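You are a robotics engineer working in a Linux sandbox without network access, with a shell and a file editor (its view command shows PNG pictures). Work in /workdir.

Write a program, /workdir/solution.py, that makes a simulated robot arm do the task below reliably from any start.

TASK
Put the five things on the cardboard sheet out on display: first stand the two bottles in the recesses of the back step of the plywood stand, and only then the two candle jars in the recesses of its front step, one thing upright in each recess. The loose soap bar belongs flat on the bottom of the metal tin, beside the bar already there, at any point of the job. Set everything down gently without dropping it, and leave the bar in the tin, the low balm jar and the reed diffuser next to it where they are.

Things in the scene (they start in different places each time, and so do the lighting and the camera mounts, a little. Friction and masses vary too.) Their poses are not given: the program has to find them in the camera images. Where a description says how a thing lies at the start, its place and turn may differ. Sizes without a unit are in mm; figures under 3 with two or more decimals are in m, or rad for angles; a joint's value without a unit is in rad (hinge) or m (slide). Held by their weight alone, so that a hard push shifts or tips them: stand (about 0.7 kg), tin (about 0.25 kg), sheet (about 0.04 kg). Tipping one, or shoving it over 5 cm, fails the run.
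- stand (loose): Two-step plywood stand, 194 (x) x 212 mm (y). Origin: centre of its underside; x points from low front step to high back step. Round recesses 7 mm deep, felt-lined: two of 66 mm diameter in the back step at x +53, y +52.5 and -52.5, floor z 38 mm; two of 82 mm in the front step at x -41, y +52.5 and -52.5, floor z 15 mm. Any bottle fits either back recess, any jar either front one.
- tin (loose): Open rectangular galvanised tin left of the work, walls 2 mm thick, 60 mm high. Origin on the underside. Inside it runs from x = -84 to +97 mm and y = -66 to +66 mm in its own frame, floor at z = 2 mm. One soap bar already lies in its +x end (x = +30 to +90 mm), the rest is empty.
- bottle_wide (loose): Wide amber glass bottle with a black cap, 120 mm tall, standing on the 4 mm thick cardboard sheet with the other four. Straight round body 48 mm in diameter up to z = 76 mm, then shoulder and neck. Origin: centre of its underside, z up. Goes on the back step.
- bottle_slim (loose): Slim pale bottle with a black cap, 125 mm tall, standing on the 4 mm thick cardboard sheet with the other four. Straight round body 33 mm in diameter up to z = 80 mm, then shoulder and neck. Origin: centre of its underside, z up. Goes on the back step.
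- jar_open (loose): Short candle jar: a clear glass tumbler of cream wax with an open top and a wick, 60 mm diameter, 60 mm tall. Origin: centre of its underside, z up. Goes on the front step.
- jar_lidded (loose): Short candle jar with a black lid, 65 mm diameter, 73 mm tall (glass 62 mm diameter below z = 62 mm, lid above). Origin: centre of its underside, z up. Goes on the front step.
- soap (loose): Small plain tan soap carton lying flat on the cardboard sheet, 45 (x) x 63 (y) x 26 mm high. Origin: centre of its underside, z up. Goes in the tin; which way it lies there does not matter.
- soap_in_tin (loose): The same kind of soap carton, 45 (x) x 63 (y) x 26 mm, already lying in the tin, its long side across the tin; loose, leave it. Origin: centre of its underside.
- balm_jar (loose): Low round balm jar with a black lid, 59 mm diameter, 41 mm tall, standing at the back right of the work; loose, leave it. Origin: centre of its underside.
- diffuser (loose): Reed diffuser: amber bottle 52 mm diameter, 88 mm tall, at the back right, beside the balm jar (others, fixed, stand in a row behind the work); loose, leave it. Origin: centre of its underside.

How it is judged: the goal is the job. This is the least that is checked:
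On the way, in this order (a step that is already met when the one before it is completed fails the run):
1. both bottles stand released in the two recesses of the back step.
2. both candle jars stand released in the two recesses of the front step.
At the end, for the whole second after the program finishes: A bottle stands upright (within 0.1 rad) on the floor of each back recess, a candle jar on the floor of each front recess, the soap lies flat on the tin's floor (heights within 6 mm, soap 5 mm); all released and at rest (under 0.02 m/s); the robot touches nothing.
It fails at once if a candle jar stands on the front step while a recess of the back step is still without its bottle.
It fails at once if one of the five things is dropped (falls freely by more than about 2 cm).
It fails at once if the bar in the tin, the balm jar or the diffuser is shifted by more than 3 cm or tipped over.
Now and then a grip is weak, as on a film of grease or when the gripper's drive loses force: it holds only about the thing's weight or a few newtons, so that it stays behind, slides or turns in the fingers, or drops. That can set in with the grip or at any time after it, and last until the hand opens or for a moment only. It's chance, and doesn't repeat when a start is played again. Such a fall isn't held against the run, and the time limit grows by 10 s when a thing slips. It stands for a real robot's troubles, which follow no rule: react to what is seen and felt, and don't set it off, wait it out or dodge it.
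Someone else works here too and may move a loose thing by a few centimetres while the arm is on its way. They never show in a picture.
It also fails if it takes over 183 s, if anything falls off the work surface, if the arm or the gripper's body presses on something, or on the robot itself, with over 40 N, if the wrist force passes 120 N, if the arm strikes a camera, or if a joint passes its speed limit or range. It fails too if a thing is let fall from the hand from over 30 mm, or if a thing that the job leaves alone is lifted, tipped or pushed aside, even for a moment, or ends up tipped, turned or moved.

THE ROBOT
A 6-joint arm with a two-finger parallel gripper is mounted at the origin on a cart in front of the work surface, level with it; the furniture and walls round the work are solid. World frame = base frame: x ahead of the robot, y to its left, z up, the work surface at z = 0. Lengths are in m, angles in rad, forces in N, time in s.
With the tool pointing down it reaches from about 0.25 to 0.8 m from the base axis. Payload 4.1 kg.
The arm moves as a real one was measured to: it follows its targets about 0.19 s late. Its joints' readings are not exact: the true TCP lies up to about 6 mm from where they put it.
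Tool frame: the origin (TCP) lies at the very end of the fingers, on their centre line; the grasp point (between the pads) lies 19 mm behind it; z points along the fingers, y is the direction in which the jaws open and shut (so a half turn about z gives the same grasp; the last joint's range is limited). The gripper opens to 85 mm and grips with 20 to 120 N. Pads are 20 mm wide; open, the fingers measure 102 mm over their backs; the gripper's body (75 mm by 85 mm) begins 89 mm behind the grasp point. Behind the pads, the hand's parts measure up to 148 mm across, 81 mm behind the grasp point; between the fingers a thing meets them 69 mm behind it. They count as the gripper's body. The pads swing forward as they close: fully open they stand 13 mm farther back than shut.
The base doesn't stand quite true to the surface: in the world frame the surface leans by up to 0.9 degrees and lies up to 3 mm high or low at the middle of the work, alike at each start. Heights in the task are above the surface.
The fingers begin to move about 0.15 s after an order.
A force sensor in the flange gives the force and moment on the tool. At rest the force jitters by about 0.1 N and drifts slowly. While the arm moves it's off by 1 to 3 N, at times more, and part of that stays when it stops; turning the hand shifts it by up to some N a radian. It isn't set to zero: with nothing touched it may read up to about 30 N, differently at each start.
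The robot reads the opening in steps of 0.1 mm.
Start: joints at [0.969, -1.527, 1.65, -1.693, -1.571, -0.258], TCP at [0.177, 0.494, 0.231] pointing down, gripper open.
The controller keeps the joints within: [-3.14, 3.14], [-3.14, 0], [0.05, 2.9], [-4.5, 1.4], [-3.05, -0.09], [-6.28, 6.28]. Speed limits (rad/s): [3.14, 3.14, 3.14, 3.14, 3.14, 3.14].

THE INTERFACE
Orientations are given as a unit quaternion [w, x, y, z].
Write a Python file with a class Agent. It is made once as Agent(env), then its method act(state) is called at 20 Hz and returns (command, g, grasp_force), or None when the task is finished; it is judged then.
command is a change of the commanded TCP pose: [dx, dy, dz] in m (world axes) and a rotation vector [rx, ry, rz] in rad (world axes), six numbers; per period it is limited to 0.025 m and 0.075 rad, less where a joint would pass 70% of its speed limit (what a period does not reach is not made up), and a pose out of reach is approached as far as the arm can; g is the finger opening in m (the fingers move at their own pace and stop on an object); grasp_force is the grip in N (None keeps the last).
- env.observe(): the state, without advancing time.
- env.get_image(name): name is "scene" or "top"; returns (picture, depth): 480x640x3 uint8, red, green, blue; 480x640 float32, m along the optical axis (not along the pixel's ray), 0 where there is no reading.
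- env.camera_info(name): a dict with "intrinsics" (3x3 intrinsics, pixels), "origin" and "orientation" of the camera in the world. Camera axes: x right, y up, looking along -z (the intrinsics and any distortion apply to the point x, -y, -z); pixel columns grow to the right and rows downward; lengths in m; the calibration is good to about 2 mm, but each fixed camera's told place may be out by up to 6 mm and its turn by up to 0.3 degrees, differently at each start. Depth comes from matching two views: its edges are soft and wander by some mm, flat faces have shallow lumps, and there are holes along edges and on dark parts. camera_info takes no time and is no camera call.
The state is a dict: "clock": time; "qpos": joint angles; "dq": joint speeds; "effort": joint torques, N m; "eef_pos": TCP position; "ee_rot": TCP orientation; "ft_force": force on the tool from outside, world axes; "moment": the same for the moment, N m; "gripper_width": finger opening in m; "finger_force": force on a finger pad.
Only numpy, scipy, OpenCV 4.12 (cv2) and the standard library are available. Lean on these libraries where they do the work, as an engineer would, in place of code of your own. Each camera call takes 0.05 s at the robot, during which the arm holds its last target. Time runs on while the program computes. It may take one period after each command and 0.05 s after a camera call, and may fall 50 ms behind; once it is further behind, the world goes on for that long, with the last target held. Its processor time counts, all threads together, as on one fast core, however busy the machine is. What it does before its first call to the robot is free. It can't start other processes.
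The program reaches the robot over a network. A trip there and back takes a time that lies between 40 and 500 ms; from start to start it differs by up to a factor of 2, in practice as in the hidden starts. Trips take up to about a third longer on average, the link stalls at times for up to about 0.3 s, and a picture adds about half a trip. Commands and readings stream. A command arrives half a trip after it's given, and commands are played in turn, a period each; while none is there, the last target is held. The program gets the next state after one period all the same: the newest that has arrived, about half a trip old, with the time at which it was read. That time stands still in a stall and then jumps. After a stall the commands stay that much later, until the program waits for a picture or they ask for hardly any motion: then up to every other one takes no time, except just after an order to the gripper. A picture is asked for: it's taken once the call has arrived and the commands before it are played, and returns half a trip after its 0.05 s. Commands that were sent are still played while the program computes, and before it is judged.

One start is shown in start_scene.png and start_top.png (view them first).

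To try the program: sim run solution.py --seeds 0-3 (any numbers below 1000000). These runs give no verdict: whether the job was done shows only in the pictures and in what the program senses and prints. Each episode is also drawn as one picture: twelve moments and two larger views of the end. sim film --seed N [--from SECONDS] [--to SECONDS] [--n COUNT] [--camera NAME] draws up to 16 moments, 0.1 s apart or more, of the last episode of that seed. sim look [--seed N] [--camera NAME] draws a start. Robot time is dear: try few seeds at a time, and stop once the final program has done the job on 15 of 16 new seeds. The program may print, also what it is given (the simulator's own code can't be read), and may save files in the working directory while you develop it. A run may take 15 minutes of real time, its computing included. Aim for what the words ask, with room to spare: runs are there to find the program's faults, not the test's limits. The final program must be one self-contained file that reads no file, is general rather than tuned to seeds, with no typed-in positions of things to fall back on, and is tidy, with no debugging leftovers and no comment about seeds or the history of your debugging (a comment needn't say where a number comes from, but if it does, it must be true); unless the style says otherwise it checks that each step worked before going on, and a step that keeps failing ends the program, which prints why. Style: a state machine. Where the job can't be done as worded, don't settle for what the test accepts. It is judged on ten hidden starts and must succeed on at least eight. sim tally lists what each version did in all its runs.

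View /workdir/start_scene.png

View /workdir/start_top.png

```bash
cd /workdir; ls -la; sim --help; sim run --help; sim film --help; sim look --help; nproc; python3 -c "import numpy, scipy, cv2; print(numpy.__version__, scipy.__version__, cv2.__version__)"; python3 -c "import matplotlib"
```

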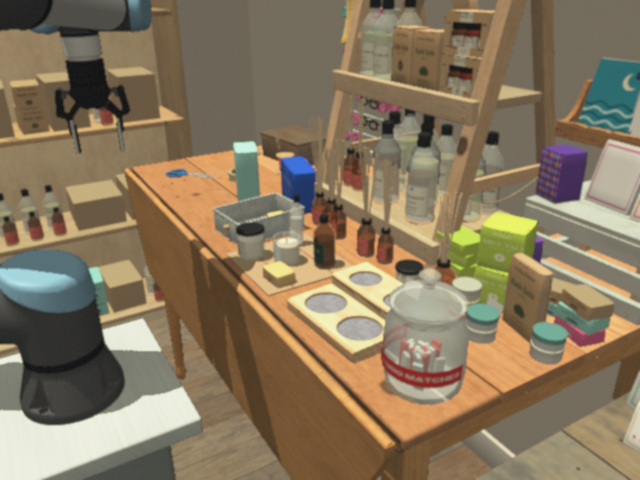

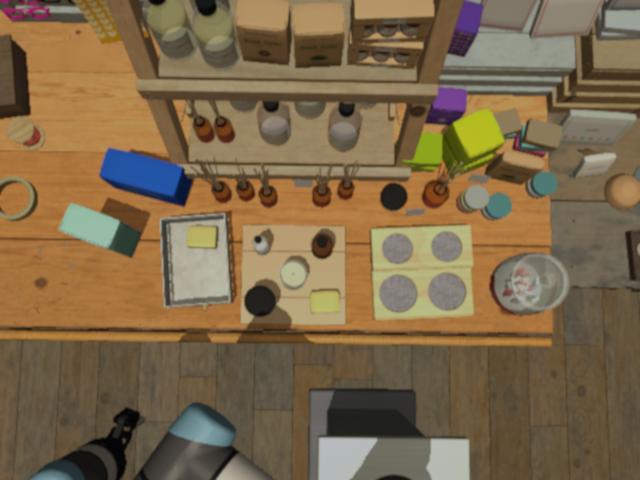

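```text
total 768
drwxr-xr-x  3 agent agent   4096 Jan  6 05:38 .
drwxr-xr-x 23 root  root    4096 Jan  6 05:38 ..
drwxr-xr-x  2 agent agent   4096 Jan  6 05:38 pics
-rw-r--r--  1 agent agent 417968 Jan  1  1970 start_scene.png
-rw-r--r--  1 agent agent 350755 Jan  1  1970 start_top.png
usage: sim [-h] {run,look,film,tally} ...

positional arguments:
  {run,look,film,tally}

options:
  -h, --help            show this help message and exit
usage: sim run [-h] [--seeds SEEDS] [--film] program

positional arguments:
  program

options:
  -h, --help     show this help message and exit
  --seeds SEEDS
  --film
usage: sim film [-h] [--seed SEED] [--from START] [--to STOP] [--n N]
                [--camera CAMERA]

options:
  -h, --help       show this help message and exit
  --seed SEED
  --from START
  --to STOP
  --n N
  --camera CAMERA
usage: sim look [-h] [--seed SEED] [--camera CAMERA]

options:
  -h, --help       show this help message and exit
  --seed SEED
  --camera CAMERA
4
2.3.5 1.16.1 4.12.0
Traceback (most recent call last):
  File "<string>", line 1, in <module>
    import matplotlib
ModuleNotFoundError: No module named 'matplotlib'
```

```bash
cd /workdir; mkdir -p data; cat > grab.py <<'E'
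import numpy as np, pickle, time, os
class Agent:
    def __init__(s, env):
        s.env=env; s.n=0
    def act(s, st):
        env=s.env
        d={'st':st}
        for c in ('top','scene'):
            d[c]=[]
            for i in range(4):
                t0=env.observe()['clock']
                d[c].append(env.get_image(c))
                print(c,t0,env.observe()['clock'])
            d[c+'_info']=env.camera_info(c)
            print(d[c+'_info'])
        print(st)
        k=len(os.listdir('data'))
        pickle.dump(d,open(f'data/g{k}_{int(time.time()*1000)%100000}.pkl','wb'))
        return None
E
sim run grab.py --seeds 0-5; ls data pics
```

```text
seed 0: ran (3.48 s)
  peaks (forces smoothed over 0.04 s; joint_speed as a share of its limit): {'wrist_N': 0.03, 'joint_speed': 0.0}
  printed:
    top 0.0 0.1917
    top 0.1917 0.4417
    top 0.4417 0.7167
    top 0.7167 0.9917
    {'intrinsics': array([[628.77518116,   0.        , 315.53503484],
           [  0.        , 628.77518116, 245.86239588],
           [  0.        ,   0.        ,   1.        ]]), 'origin': array([0.39085805, 0.18014215, 1.34409526]), 'orientation': array([ 0.70643807,  0.04753777, -0.04447263, -0.70477485])}
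    scene 0.9917 1.275
    scene 1.275 1.525
    scene 1.525 1.8333
    scene 1.8333 2.0833
    {'intrinsics': array([[574.07861595,   0.        , 316.23754565],
           [  0.        , 574.07861595, 237.22659702],
           [  0.        ,   0.        ,   1.        ]]), 'origin': array([-0.04050167, -0.84769498,  0.56031735]), 'orientation': array([ 0.80600847,  0.5282689 , -0.12898914, -0.2337608 ])}
    {'clock': 0.0, 'qpos': array([ 0.968892, -1.527096,  1.649604, -1.6932  , -1.5708  , -0.258108]), 'dq': array([ 0.00090971, -0.00042002, -0.00214633, -0.00125899, -0.00153201,
           -0.00018659]), 'effort': array([ -0.16966614, -24.89384956, -22.91936049,  -2.57860797,
            -0.03484594,   0.02721727]), 'eef_pos': array([0.17695813, 0.49426292, 0.23115472]), 'ee_rot': array([ 1.98724996e-05,  8.17637964e-01,  5.75732713e-01, -4.82646548e-05]), 'ft_force': array([  7.02378585,  13.58850705, -22.76641258]), 'moment': array([ 0.33789469, -0.41765827, -0.14365996]), 'finger_force': 0.0, 'gripper_width': 0.085386}
seed 1: ran (3.08 s)
  peaks (forces smoothed over 0.04 s; joint_speed as a share of its limit): {'wrist_N': 0.03, 'joint_speed': 0.0}
  printed:
    top 0.0 0.1667
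    top 0.1667 0.4
    top 0.4 0.625
    top 0.625 0.8667
    {'intrinsics': array([[628.77518116,   0.        , 315.53503484],
           [  0.        , 628.77518116, 245.86239588],
           [  0.        ,   0.        ,   1.        ]]), 'origin': array([0.39060102, 0.16947945, 1.33954734]), 'orientation': array([-0.69928361, -0.03751748,  0.0371187 ,  0.71289345])}
    scene 0.8667 1.0833
    scene 1.0833 1.3
    scene 1.3 1.5167
    scene 1.5167 1.725
    {'intrinsics': array([[574.07861595,   0.        , 316.23754565],
           [  0.        , 574.07861595, 237.22659702],
           [  0.        ,   0.        ,   1.        ]]), 'origin': array([-0.02431093, -0.82932661,  0.56298084]), 'orientation': array([ 0.80852105,  0.52492821, -0.1395769 , -0.22641196])}
    {'clock': 0.0, 'qpos': array([ 0.968904, -1.527096,  1.649604, -1.6932  , -1.5708  , -0.258096]), 'dq': array([-0.00049512,  0.00057029, -0.0018467 , -0.00049805,  0.00237719,
            0.00158599]), 'effort': array([ -0.15492655, -24.9829798 , -22.88571962,  -2.56851387,
             0.04026375,   0.06332525]), 'eef_pos': array([0.17695219, 0.49426504, 0.23115472]), 'ee_rot': array([ 1.98730787e-05,  8.17637964e-01,  5.75732713e-01, -4.82644163e-05]), 'ft_force': array([  2.04808434, -12.89101378,  -5.86891929]), 'moment': array([-0.13174804,  0.05715485, -0.15200543]), 'finger_force': 0.0, 'gripper_width': 0.085386}
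seed 2: ran (3.08 s)
  peaks (forces smoothed over 0.04 s; joint_speed as a share of its limit): {'wrist_N': 0.03, 'joint_speed': 0.0}
  printed:
    top 0.0 0.2333
    top 0.2333 0.45
    top 0.45 0.65
    top 0.65 0.875
    {'intrinsics': array([[628.77518116,   0.        , 315.53503484],
           [  0.        , 628.77518116, 245.86239588],
           [  0.        ,   0.        ,   1.        ]]), 'origin': array([0.37708572, 0.16177642, 1.3684696 ]), 'orientation': array([-0.69498969, -0.04842905,  0.04076516,  0.71622773])}
    scene 0.875 1.0833
    scene 1.0833 1.2917
    scene 1.2917 1.5
    scene 1.5 1.7333
    {'intrinsics': array([[574.07861595,   0.        , 316.23754565],
           [  0.        , 574.07861595, 237.22659702],
           [  0.        ,   0.        ,   1.        ]]), 'origin': array([-0.04510324, -0.84804812,  0.56894162]), 'orientation': array([ 0.81143616,  0.5221106 , -0.13992961, -0.22224217])}
    {'clock': 0.0, 'qpos': array([ 0.968904, -1.527096,  1.649604, -1.6932  , -1.5708  , -0.258096]), 'dq': array([-0.00074845, -0.00069808,  0.00117993,  0.00031947,  0.00139284,
           -0.00168036]), 'effort': array([ -0.16942197, -25.04289413, -22.92201674,  -2.57996298,
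            -0.02867843,  -0.04893214]), 'eef_pos': array([0.17695219, 0.49426504, 0.23115472]), 'ee_rot': array([ 1.98730787e-05,  8.17637964e-01,  5.75732713e-01, -4.82644163e-05]), 'ft_force': array([ -0.52435649,  -4.9643278 , -19.52067238]), 'moment': array([ 0.17120128,  0.26597667, -0.07032935]), 'finger_force': 0.0, 'gripper_width': 0.085386}
seed 3: ran (2.97 s)
  peaks (forces smoothed over 0.04 s; joint_speed as a share of its limit): {'wrist_N': 0.03, 'joint_speed': 0.0}
  printed:
    top 0.0 0.1583
    top 0.1583 0.375
    top 0.375 0.575
    top 0.575 0.775
    {'intrinsics': array([[628.77518116,   0.        , 315.53503484],
           [  0.        , 628.77518116, 245.86239588],
           [  0.        ,   0.        ,   1.        ]]), 'origin': array([0.39229818, 0.16138205, 1.36327181]), 'orientation': array([-0.7013442 , -0.04328983,  0.03655197,  0.71056756])}
    scene 0.775 0.9833
    scene 0.9833 1.2083
    scene 1.2083 1.4083
    scene 1.4083 1.625
    {'intrinsics': array([[574.07861595,   0.        , 316.23754565],
           [  0.        , 574.07861595, 237.22659702],
           [  0.        ,   0.        ,   1.        ]]), 'origin': array([-0.03551885, -0.83639832,  0.57320719]), 'orientation': array([ 0.813613  ,  0.52394146, -0.14294954, -0.20756843])}
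    {'clock': 0.0, 'qpos': array([ 0.968904, -1.527096,  1.649604, -1.6932  , -1.570788, -0.258096]), 'dq': array([-0.00108301,  0.00122719,  0.00011039,  0.00072386, -0.00023943,
           -0.00120329]), 'effort': array([-2.26310800e-01, -2.51435562e+01, -2.29373295e+01, -2.50370705e+00,
            3.39600419e-03, -9.71819528e-03]), 'eef_pos': array([0.17694914, 0.49426714, 0.23115472]), 'ee_rot': array([ 1.42480428e-05,  8.17637964e-01,  5.75732713e-01, -5.03522312e-05]), 'ft_force': array([ 6.39460376, -0.05487793,  0.5402078 ]), 'moment': array([-0.00727661, -0.08276611, -0.0364444 ]), 'finger_force': 0.0, 'gripper_width': 0.085386}
seed 4: ran (3.68 s)
  peaks (forces smoothed over 0.04 s; joint_speed as a share of its limit): {'wrist_N': 0.03, 'joint_speed': 0.0}
  printed:
    top 0.0 0.225
    top 0.225 0.5417
    top 0.5417 0.8083
    top 0.8083 1.0667
    {'intrinsics': array([[628.77518116,   0.        , 315.53503484],
           [  0.        , 628.77518116, 245.86239588],
           [  0.        ,   0.        ,   1.        ]]), 'origin': array([0.39276595, 0.16770727, 1.33611804]), 'orientation': array([-0.69389409, -0.04645835,  0.04689727,  0.71704481])}
    scene 1.0667 1.4167
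    scene 1.4167 1.7167
    scene 1.7167 2.0083
    scene 2.0083 2.2917
    {'intrinsics': array([[574.07861595,   0.        , 316.23754565],
           [  0.        , 574.07861595, 237.22659702],
           [  0.        ,   0.        ,   1.        ]]), 'origin': array([-0.02894618, -0.82565956,  0.58469356]), 'orientation': array([ 0.81631138,  0.51359206, -0.13814026, -0.22533575])}
    {'clock': 0.0, 'qpos': array([ 0.968904, -1.527096,  1.649604, -1.6932  , -1.5708  , -0.258096]), 'dq': array([-0.00032819,  0.00069323, -0.00068976, -0.00132029, -0.00077575,
            0.00029665]), 'effort': array([ -0.18127573, -25.09563171, -22.93763397,  -2.55300855,
            -0.08946507,  -0.03716572]), 'eef_pos': array([0.17695219, 0.49426504, 0.23115472]), 'ee_rot': array([ 1.98730787e-05,  8.17637964e-01,  5.75732713e-01, -4.82644163e-05]), 'ft_force': array([-15.88165217,  -1.30177757,  -4.81921203]), 'moment': array([ 0.01680143,  0.49350621, -0.16759812]), 'finger_force': 0.0, 'gripper_width': 0.085386}
seed 5: ran (3.22 s)
  peaks (forces smoothed over 0.04 s; joint_speed as a share of its limit): {'wrist_N': 0.03, 'joint_speed': 0.0}
  printed:
    top 0.0 0.1167
    top 0.1167 0.5083
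    top 0.5083 0.725
    top 0.725 0.9417
    {'intrinsics': array([[628.77518116,   0.        , 315.53503484],
           [  0.        , 628.77518116, 245.86239588],
           [  0.        ,   0.        ,   1.        ]]), 'origin': array([0.36740673, 0.16770589, 1.36631435]), 'orientation': array([-0.69830924, -0.04987948,  0.0474847 ,  0.71247558])}
    scene 0.9417 1.1583
    scene 1.1583 1.4
    scene 1.4 1.6417
    scene 1.6417 1.85
    {'intrinsics': array([[574.07861595,   0.        , 316.23754565],
           [  0.        , 574.07861595, 237.22659702],
           [  0.        ,   0.        ,   1.        ]]), 'origin': array([-0.03358914, -0.8200434 ,  0.56170426]), 'orientation': array([ 0.80226845,  0.53120422, -0.1404533 , -0.23336725])}
    {'clock': 0.0, 'qpos': array([ 0.968904, -1.527096,  1.649604, -1.6932  , -1.5708  , -0.258108]), 'dq': array([ 0.00044586,  0.00235617, -0.00110234, -0.00222668,  0.000788  ,
           -0.00021853]), 'effort': array([ -0.17455249, -25.22020697, -23.00571394,  -2.52168048,
            -0.10770793,   0.03167351]), 'eef_pos': array([0.17695219, 0.49426504, 0.23115472]), 'ee_rot': array([ 1.98727892e-05,  8.17634510e-01,  5.75737619e-01, -4.82645355e-05]), 'ft_force': array([  3.14642972, -15.99624014,  -3.11439947]), 'moment': array([-0.9639832 , -0.32100596,  0.6613011 ]), 'finger_force': 0.0, 'gripper_width': 0.085386}
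6 run
data:
g0_52227.pkl
g1_52328.pkl
g2_52882.pkl
g3_53340.pkl
g4_61618.pkl
g5_61805.pkl

pics:
```

```bash
cd /workdir; cat > lib.py <<'E'
import numpy as np, pickle, glob, cv2
from scipy.spatial.transform import Rotation as Rot
def load(i): return pickle.load(open(sorted(glob.glob('data/g*.pkl'),key=lambda s:int(s.split('/g')[1].split('_')[0]))[i],'rb'))
def RM(q): return Rot.from_quat([q[1],q[2],q[3],q[0]]).as_matrix()
def cloud(depth,info):
    K=info['intrinsics'];R=RM(info['orientation'])@np.diag([1,-1,-1.])
    v,u=np.mgrid[:480,:640]
    p=np.stack([(u-K[0,2])/K[0,0]*depth,(v-K[1,2])/K[1,1]*depth,depth],-1)
    return p@R.T+info['origin']
E
cat > v1.py <<'E'
from lib import *
rows=[]
for i in range(6):
    d=load(i)
    im,dp=d['top'][0]
    P=cloud(dp,d['top_info'])
    z=np.clip((P[...,2]+0.01)/0.15,0,1)
    c=cv2.applyColorMap((z*255).astype(np.uint8),cv2.COLORMAP_TURBO); c[dp==0]=0
    a=np.hstack([im[150:350,120:580,::-1],c[150:350,120:580]])
    rows.append(cv2.resize(a,None,fx=2,fy=2,interpolation=cv2.INTER_NEAREST))
    print([ (np.abs(d['top'][k][1]-dp)[(dp>0)&(d['top'][k][1]>0)]).mean() for k in range(1,4)], np.abs(d['top'][1][0].astype(int)-im).mean())
cv2.imwrite('a.png',np.vstack(rows[:3]));cv2.imwrite('b.png',np.vstack(rows[3:]))
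E
python3 v1.py
```

View /workdir/a.png

View /workdir/b.png

```text
[np.float32(0.004863353), np.float32(0.0048221154), np.float32(0.0048498097)] 0.46856662326388887
[np.float32(0.0047812015), np.float32(0.0047742715), np.float32(0.0047592265)] 0.47630316840277775
[np.float32(0.004638856), np.float32(0.004688503), np.float32(0.0046789953)] 0.46363932291666665
[np.float32(0.004825902), np.float32(0.0049389927), np.float32(0.0048601087)] 0.4644748263888889
[np.float32(0.0048612063), np.float32(0.004860447), np.float32(0.00480136)] 0.4796006944444444
[np.float32(0.004767793), np.float32(0.0046714647), np.float32(0.0047634374)] 0.46539171006944446
```

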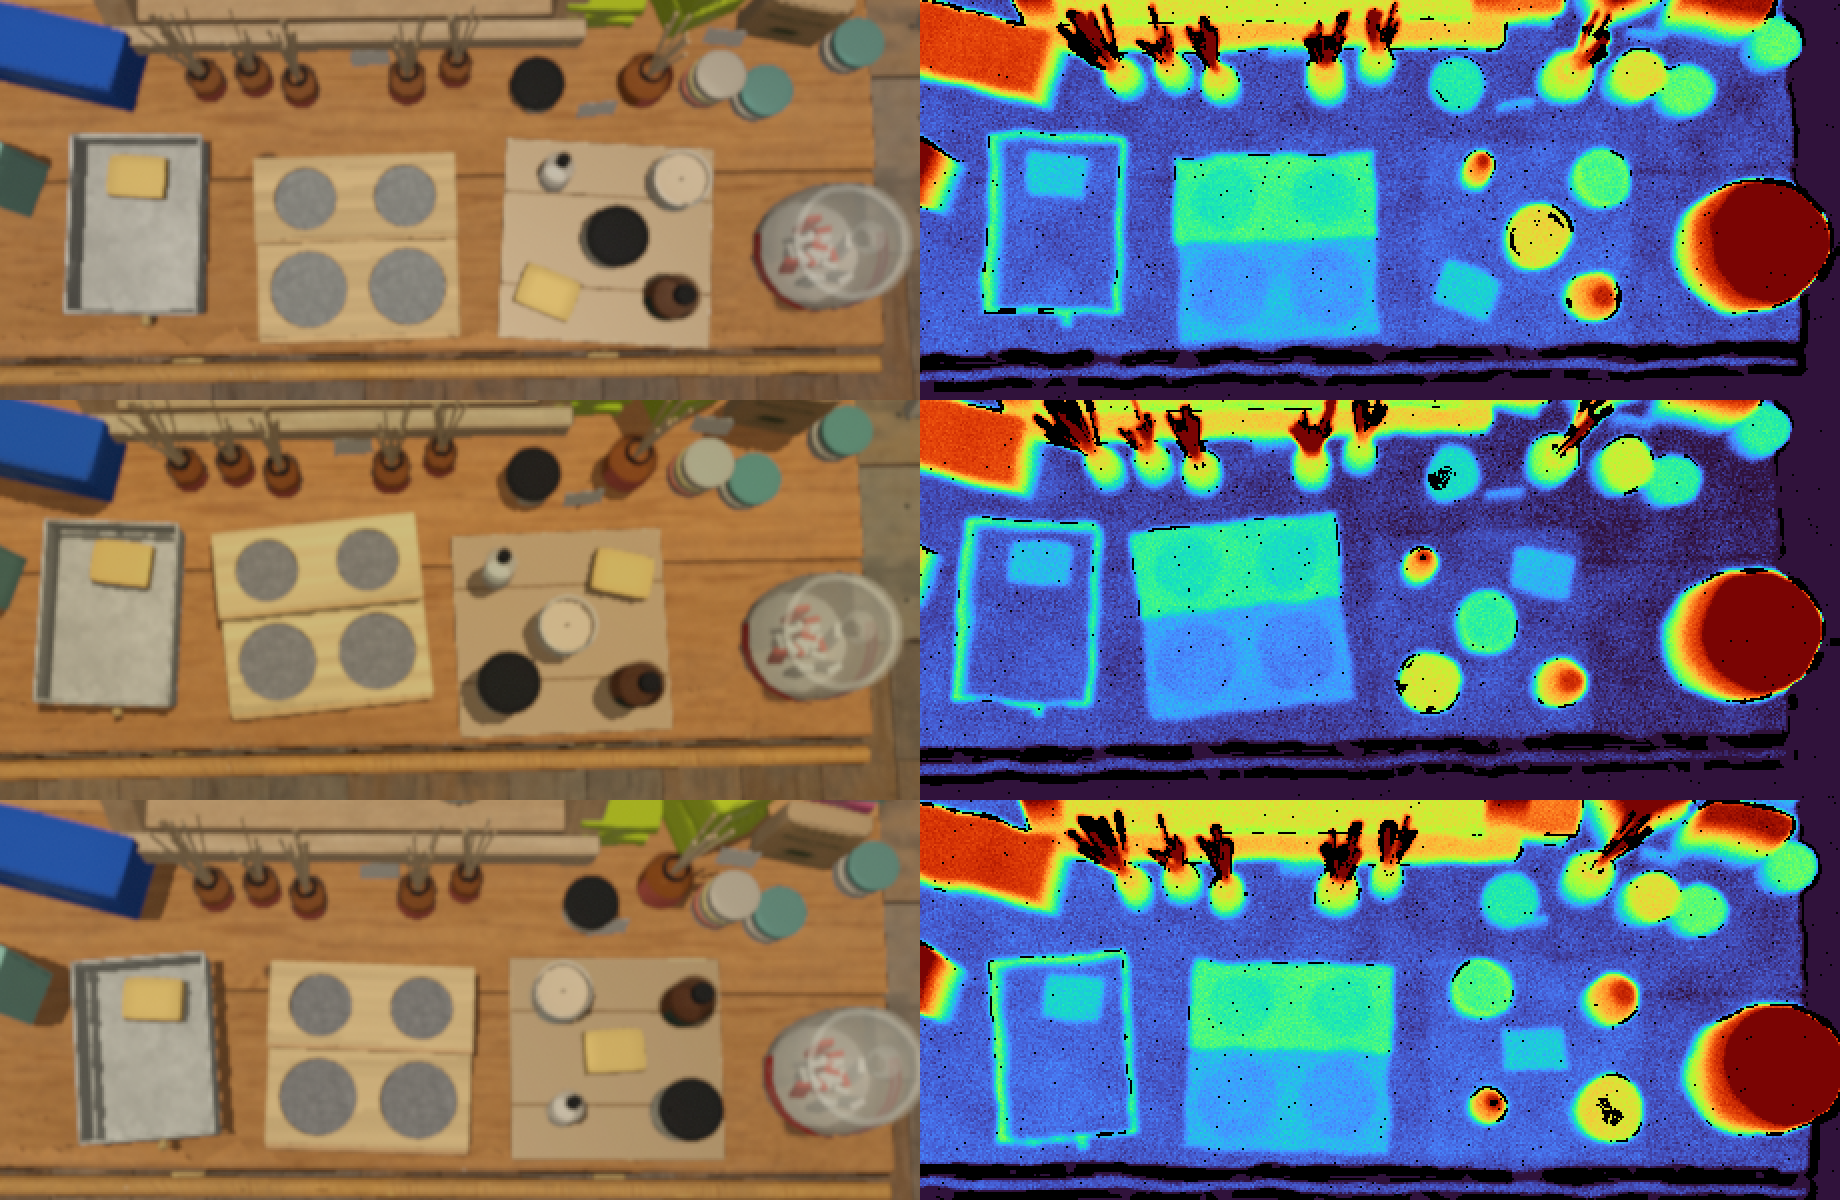

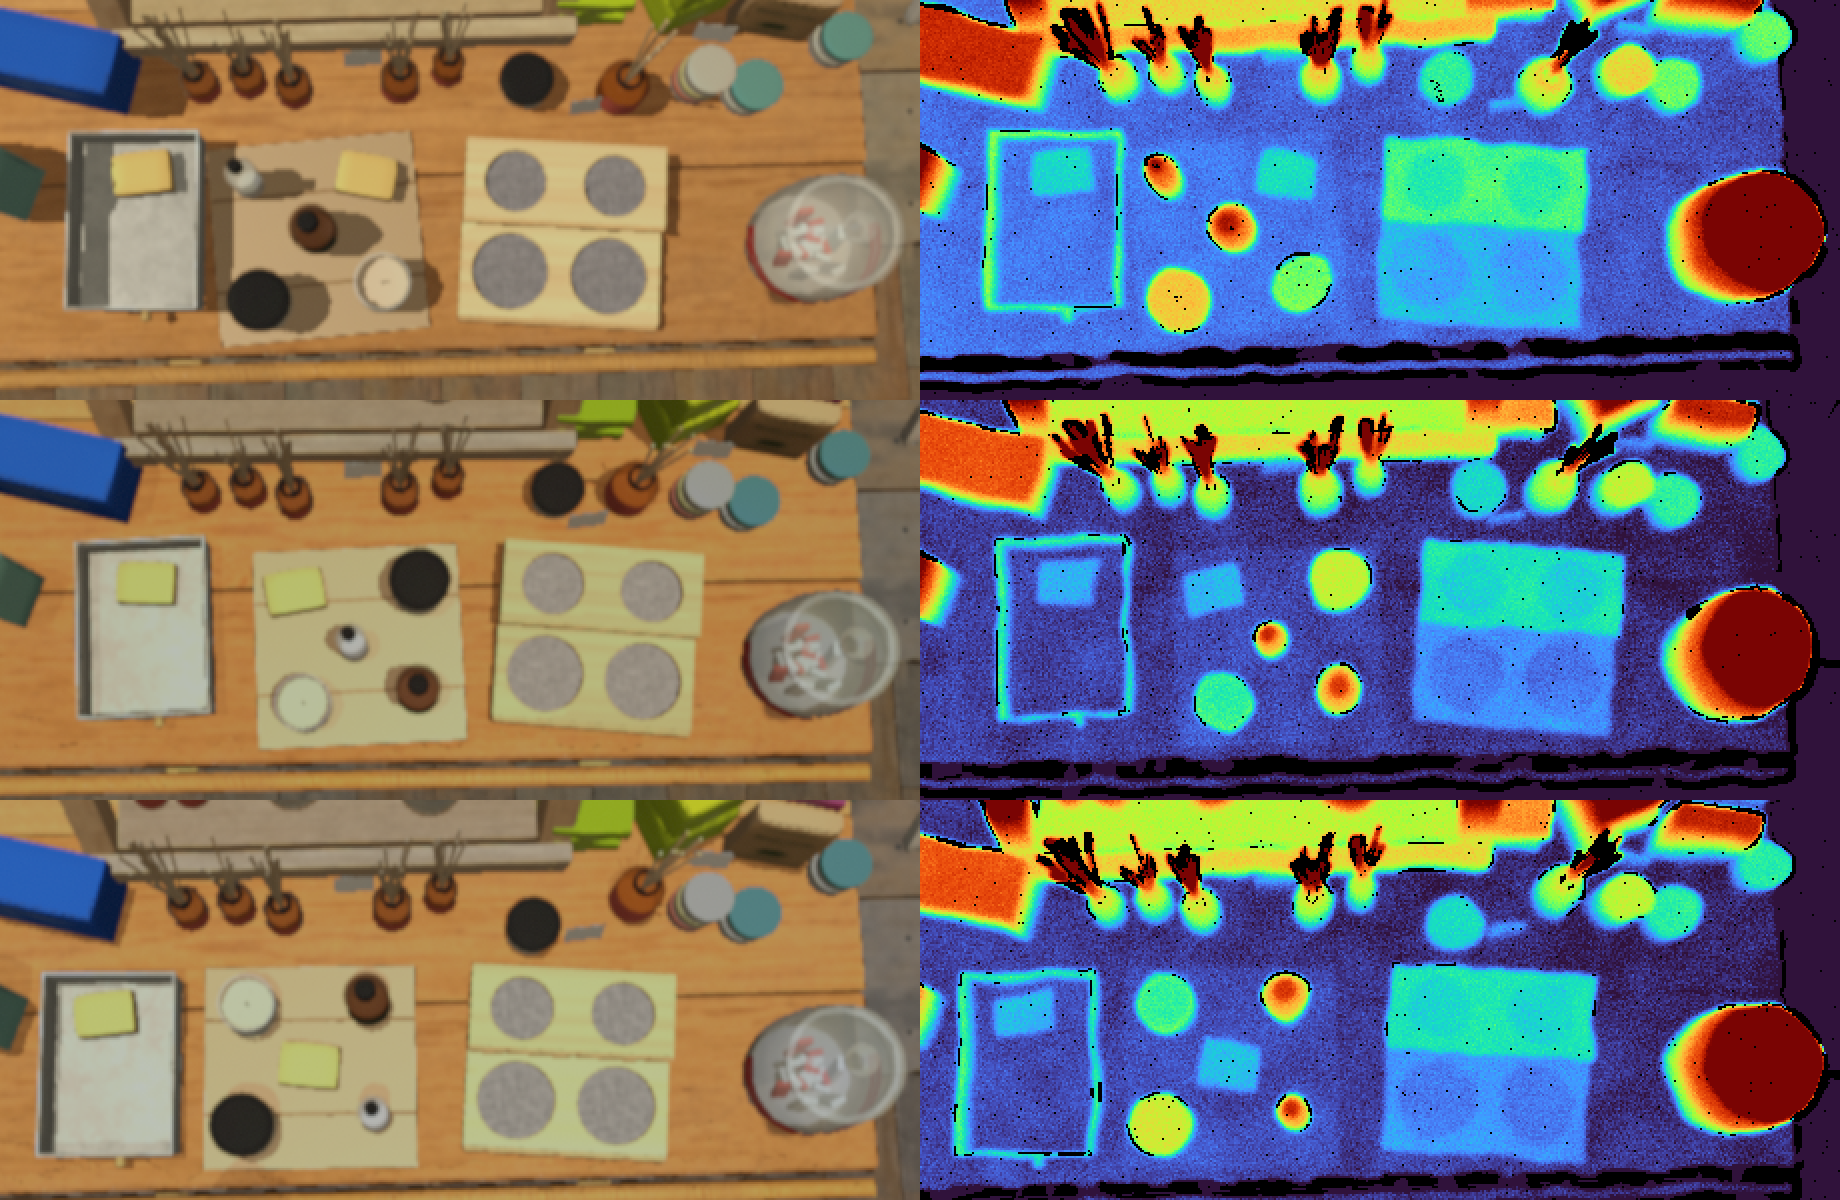

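```bash
cd /workdir; cat > v2.py <<'E'
from lib import *
def hm(P,ok,res=0.002):
    x0,x1,y0,y1=0.2,0.9,-0.45,0.7
    H=np.full((int((x1-x0)/res),int((y1-y0)/res)),-1.)
    p=P[ok]; r=((x1-p[:,0])/res).astype(int); c=((y1-p[:,1])/res).astype(int)
    k=(r>=0)&(r<H.shape[0])&(c>=0)&(c<H.shape[1])
    np.maximum.at(H,(r[k],c[k]),p[k,2])
    H=cv2.dilate(H,np.ones((2,2)))
    c=cv2.applyColorMap((np.clip((H+0.01)/0.4,0,1)*255).astype(np.uint8),cv2.COLORMAP_TURBO);c[H<-.5]=0
    c=cv2.resize(c,None,fx=1.6,fy=1.6,interpolation=0)
    for x in np.arange(0.2,0.9,0.1):
        r=int((x1-x)/res*1.6);cv2.line(c,(0,r),(2000,r),(128,128,128),1);cv2.putText(c,f'{x:.1f}',(0,r),0,.5,(255,255,255))
    for y in np.arange(-0.4,0.7,0.1):
        r=int((y1-y)/res*1.6);cv2.line(c,(r,0),(r,2000),(128,128,128),1);cv2.putText(c,f'{y:.1f}',(r,15),0,.5,(255,255,255))
    return c
rows=[]
for i in (0,3):
    d=load(i)
    rows.append(np.hstack([hm(cloud(d[c][0][1],d[c+'_info']),d[c][0][1]>0) for c in ('top','scene')]))
cv2.imwrite('a.png',np.vstack(rows))
rows=[]
for i in (0,1,3):
    d=load(i)
    im,dp=d['scene'][0]
    P=cloud(dp,d['scene_info'])
    z=np.clip((P[...,2]+0.01)/0.15,0,1)
    c=cv2.applyColorMap((z*255).astype(np.uint8),cv2.COLORMAP_TURBO); c[dp==0]=0
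    a=np.hstack([im[170:380,180:500,::-1],c[170:380,180:500]])
    rows.append(cv2.resize(a,None,fx=2.5,fy=2.5,interpolation=cv2.INTER_NEAREST))
cv2.imwrite('b.png',np.vstack(rows))
E
python3 v2.py
```

View /workdir/a.png

View /workdir/b.png

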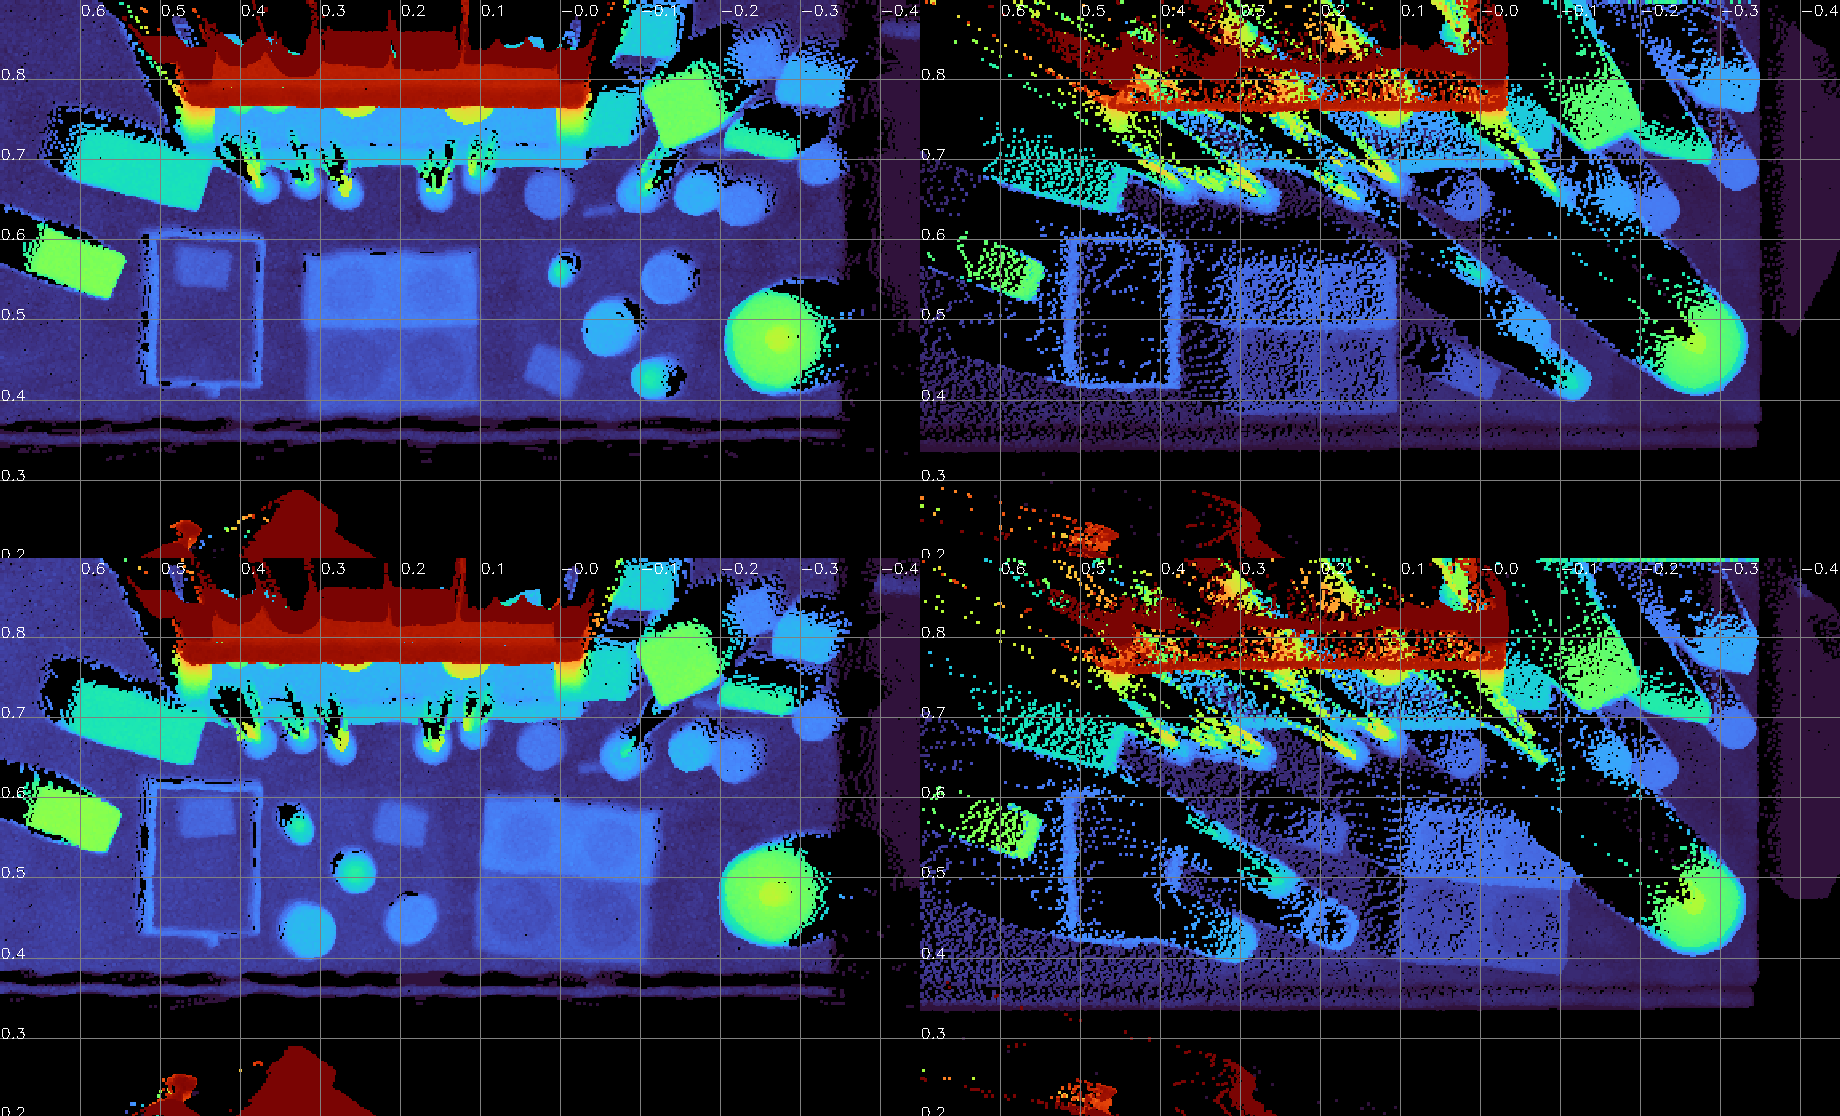

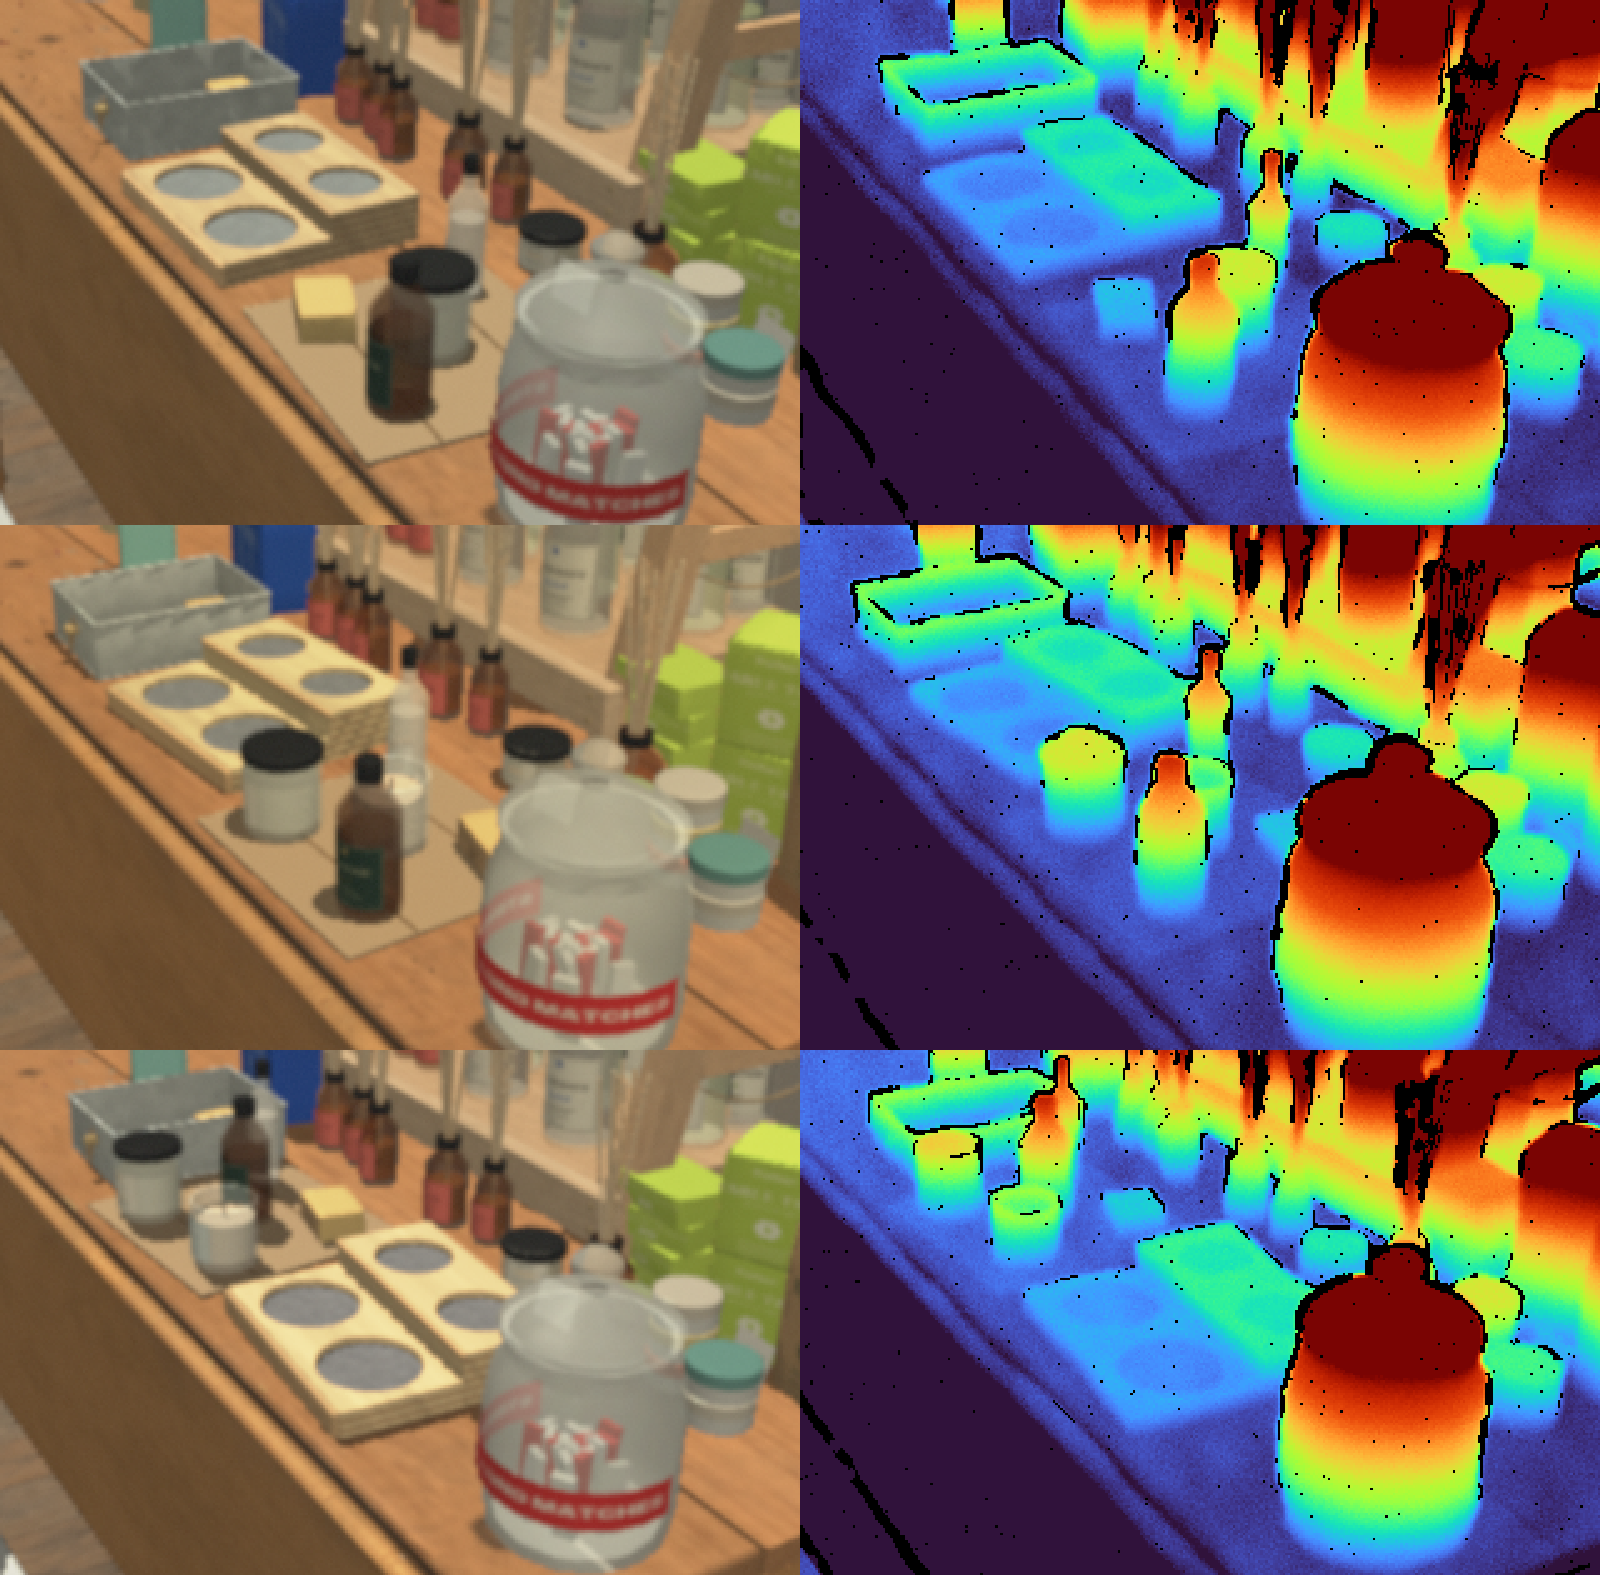

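```bash
cd /workdir; cat > v3.py <<'E'
from lib import *
np.set_printoptions(precision=4,suppress=True)
def fk(q):
    d=[.1625,0,0,.1333,.0997,.0996];a=[0,-.425,-.3922,0,0,0];al=[np.pi/2,0,0,np.pi/2,-np.pi/2,0]
    T=np.diag([-1.,-1,1,1])
    for i in range(6):
        c,s,ca,sa=np.cos(q[i]),np.sin(q[i]),np.cos(al[i]),np.sin(al[i])
        T=T@np.array([[c,-s*ca,s*sa,a[i]*c],[s,c*ca,-c*sa,a[i]*s],[0,sa,ca,d[i]],[0,0,0,1]])
    return T
d=load(0);print(fk(d['st']['qpos']),d['st']['eef_pos'],RM(d['st']['ee_rot']))
for i in range(6):
    d=load(i);print(i,d['top_info']['origin'])
    for c in ('top','scene'):
        dp=np.median([x[1] for x in d[c]],0)
        P=cloud(dp,d[c+'_info'])[dp>0]
        P=P[(P[:,0]>.38)&(P[:,0]<.68)&(P[:,1]>-.3)&(P[:,1]<.7)&(abs(P[:,2])<.02)]
        A=np.c_[P[:,0]-.5,P[:,1]-.15,np.ones(len(P))];k=np.ones(len(P),bool)
        for t in (.01,.006,.004,.004,.004):
            w=np.linalg.lstsq(A[k],P[k,2],rcond=None)[0];r=P[:,2]-A@w;k=abs(r)<t
        print('  ',c,w,r[k].std())
E
python3 v3.py
cat > exp1.py <<'E'
import numpy as np, pickle
from scipy.spatial.transform import Rotation as Rot
def R(q): return Rot.from_quat([q[1],q[2],q[3],q[0]])
def ori(yaw,tilt=0):
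    return Rot.from_euler('z',yaw)*Rot.from_euler('y',-tilt)*Rot.from_matrix(np.diag([-1.,1,-1]))
class Agent:
    def __init__(s, env):
        s.env=env; s.gen=None; s.g=.085; s.log=[]; s.shots=[]
    def act(s, st):
        s.st=st
        if s.gen is None:
            s.p=st['eef_pos'].copy(); s.r=R(st['ee_rot']); s.gen=s.run()
        c=next(s.gen,None)
        s.log.append((dict(st),s.p.copy(),s.g))
        if c is None:
            pickle.dump((s.log,s.shots),open('data/exp1.pkl','wb')); return None
        return c,s.g,40
    def move(s,p,r,v=.3,w=1.):
        p0,r0=s.p.copy(),s.r; rv=(r*r0.inv()).as_rotvec(); p=np.array(p)
        n=int(max(np.linalg.norm(p-p0)/v,np.linalg.norm(rv)/w,.2)*1.5*20)+1
        f0=0
        for i in range(1,n+1):
            t=i/n;f=t*t*(3-2*t)
            s.p=p0+(p-p0)*f
            yield np.r_[(p-p0)*(f-f0),rv*(f-f0)]; f0=f
        s.r=r
    def wait(s,n):
        for i in range(n): yield np.zeros(6)
    def shot(s):
        yield from s.wait(12)
        d={c:s.env.get_image(c) for c in('top','scene')}
        d.update({c+'_info':s.env.camera_info(c) for c in('top','scene')}); d['st']=s.env.observe(); s.shots.append(d)
        print(s.p,d['st']['eef_pos'],d['st']['qpos'],d['st']['ft_force'])
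    def run(s):
        print(s.r.as_matrix())
        yield from s.move([.32,.25,.22],ori(np.pi))
        yield from s.shot()
        yield from s.move([.46,.21,.12],ori(np.pi))
        yield from s.shot()
        yield from s.move([.46,.21,.12],ori(np.pi,-.6))
        yield from s.shot()
        s.g=0
        yield from s.wait(15)
        yield from s.shot()
        yield from s.move([.46,.21,.12],ori(np.pi,-1.1))
        yield from s.shot()
        s.g=.085
        yield from s.wait(15)
        yield from s.shot()
        s.g=0
        yield from s.move([.445,.26,.045],ori(np.pi))
        yield from s.shot()
        f0=s.st['ft_force'][2]
        while s.st['ft_force'][2]-f0<4 and s.p[2]>0:
            s.p[2]-=.0004; yield np.array([0,0,-.0004,0,0,0])
        yield from s.shot()
        yield from s.move([.445,.26,.15],ori(np.pi))
E
sim run exp1.py --seeds 0
```

```text
[[ 0.9415 -0.3371 -0.0001  0.1775]
 [-0.3371 -0.9415 -0.0001  0.4938]
 [-0.      0.0001 -1.      0.4396]
 [ 0.      0.      0.      1.    ]] [0.1769 0.4943 0.2312] [[ 0.3371  0.9415 -0.0001]
 [ 0.9415 -0.3371 -0.0001]
 [-0.0001 -0.     -1.    ]]
0 [0.3923 0.1614 1.3633]
   top [-0.0137  0.001   0.0046] 0.0019236959577263477
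   scene [-0.0088  0.0119  0.0027] 0.0019015085196595937
1 [0.3906 0.1695 1.3395]
   top [-0.0125  0.0095  0.    ] 0.0019473425756733138
   scene [-0.0082  0.0097  0.0026] 0.0020148238476782195
2 [0.3909 0.1801 1.3441]
   top [-0.0137  0.005   0.0057] 0.001926445450738123
   scene [-0.014   0.0128  0.0089] 0.001984483090964946
3 [0.3771 0.1618 1.3685]
   top [-0.0063  0.0092  0.008 ] 0.0019426270061051068
   scene [-0.0061  0.0127  0.004 ] 0.0017041393061062843
4 [0.3674 0.1677 1.3663]
   top [-0.0101  0.0052 -0.0022] 0.0019415062173597526
   scene [-0.0086  0.0068  0.0022] 0.0016836426863519943
5 [0.3928 0.1677 1.3361]
   top [-0.0139  0.0072 -0.0012] 0.0019183080704937763
   scene [-0.0062  0.0121  0.0034] 0.0015831508748669785
seed 0: ran (22.47 s)
  peaks (forces smoothed over 0.04 s; joint_speed as a share of its limit): {'wrist_N': 56.59, 'joint_speed': 0.65}
  printed:
    [[ 3.37063682e-01  9.41481848e-01 -5.60435320e-05]
     [ 9.41481845e-01 -3.37063686e-01 -8.80721014e-05]
     [-1.01808524e-04 -2.30780611e-05 -9.99999995e-01]]
    [0.32 0.25 0.22] [0.31999827 0.25000344 0.22000658] [ 0.326928 -1.822764  1.940508 -1.688556 -1.5708    0.326928] [ 14.25611627   6.47625505 -23.01681627]
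    [0.46 0.21 0.12] [0.45999523 0.21000583 0.12000094] [ 0.16008  -1.502388  1.918584 -1.986996 -1.5708    0.16008 ] [ 14.0222966    5.92578895 -22.57792178]
    [0.46 0.21 0.12] [0.45999953 0.21000119 0.12000749] [ 0.246252 -1.670772  2.418408 -2.904252 -1.708884  0.204552] [ 13.48493988   6.68350237 -17.53235609]
    [0.46 0.21 0.12] [0.45999411 0.20999983 0.12000101] [ 0.246252 -1.670772  2.41842  -2.904252 -1.708884  0.204552] [ 13.54382839   6.50361793 -17.57086254]
    [0.46 0.21 0.12] [0.46006555 0.21002676 0.11996799] [ 0.348444 -1.218672  2.65728  -4.079544 -1.879296  0.164592] [ 10.4541032    6.41438673 -14.19979454]
    [0.46 0.21 0.12] [0.46006567 0.2100268  0.11996561] [ 0.348444 -1.21866   2.65728  -4.079556 -1.879296  0.164592] [ 10.33619699   6.32530953 -14.2377723 ]
    [0.445 0.26  0.045] [0.44506753 0.26002337 0.04496629] [ 0.26508  -1.383624  2.000232 -2.183352 -1.569696  0.265044] [ 13.86078889   5.75967871 -22.54707559]
    [0.445  0.26   0.0174] [0.44672412 0.26072406 0.02027275] [ 0.265476 -1.34388   2.030652 -2.259948 -1.569552  0.265116] [-1.43572535  2.78657466 31.81256743]
seed 0 drawn, picture: /workdir/pics/film_7_0.png
1 run
```

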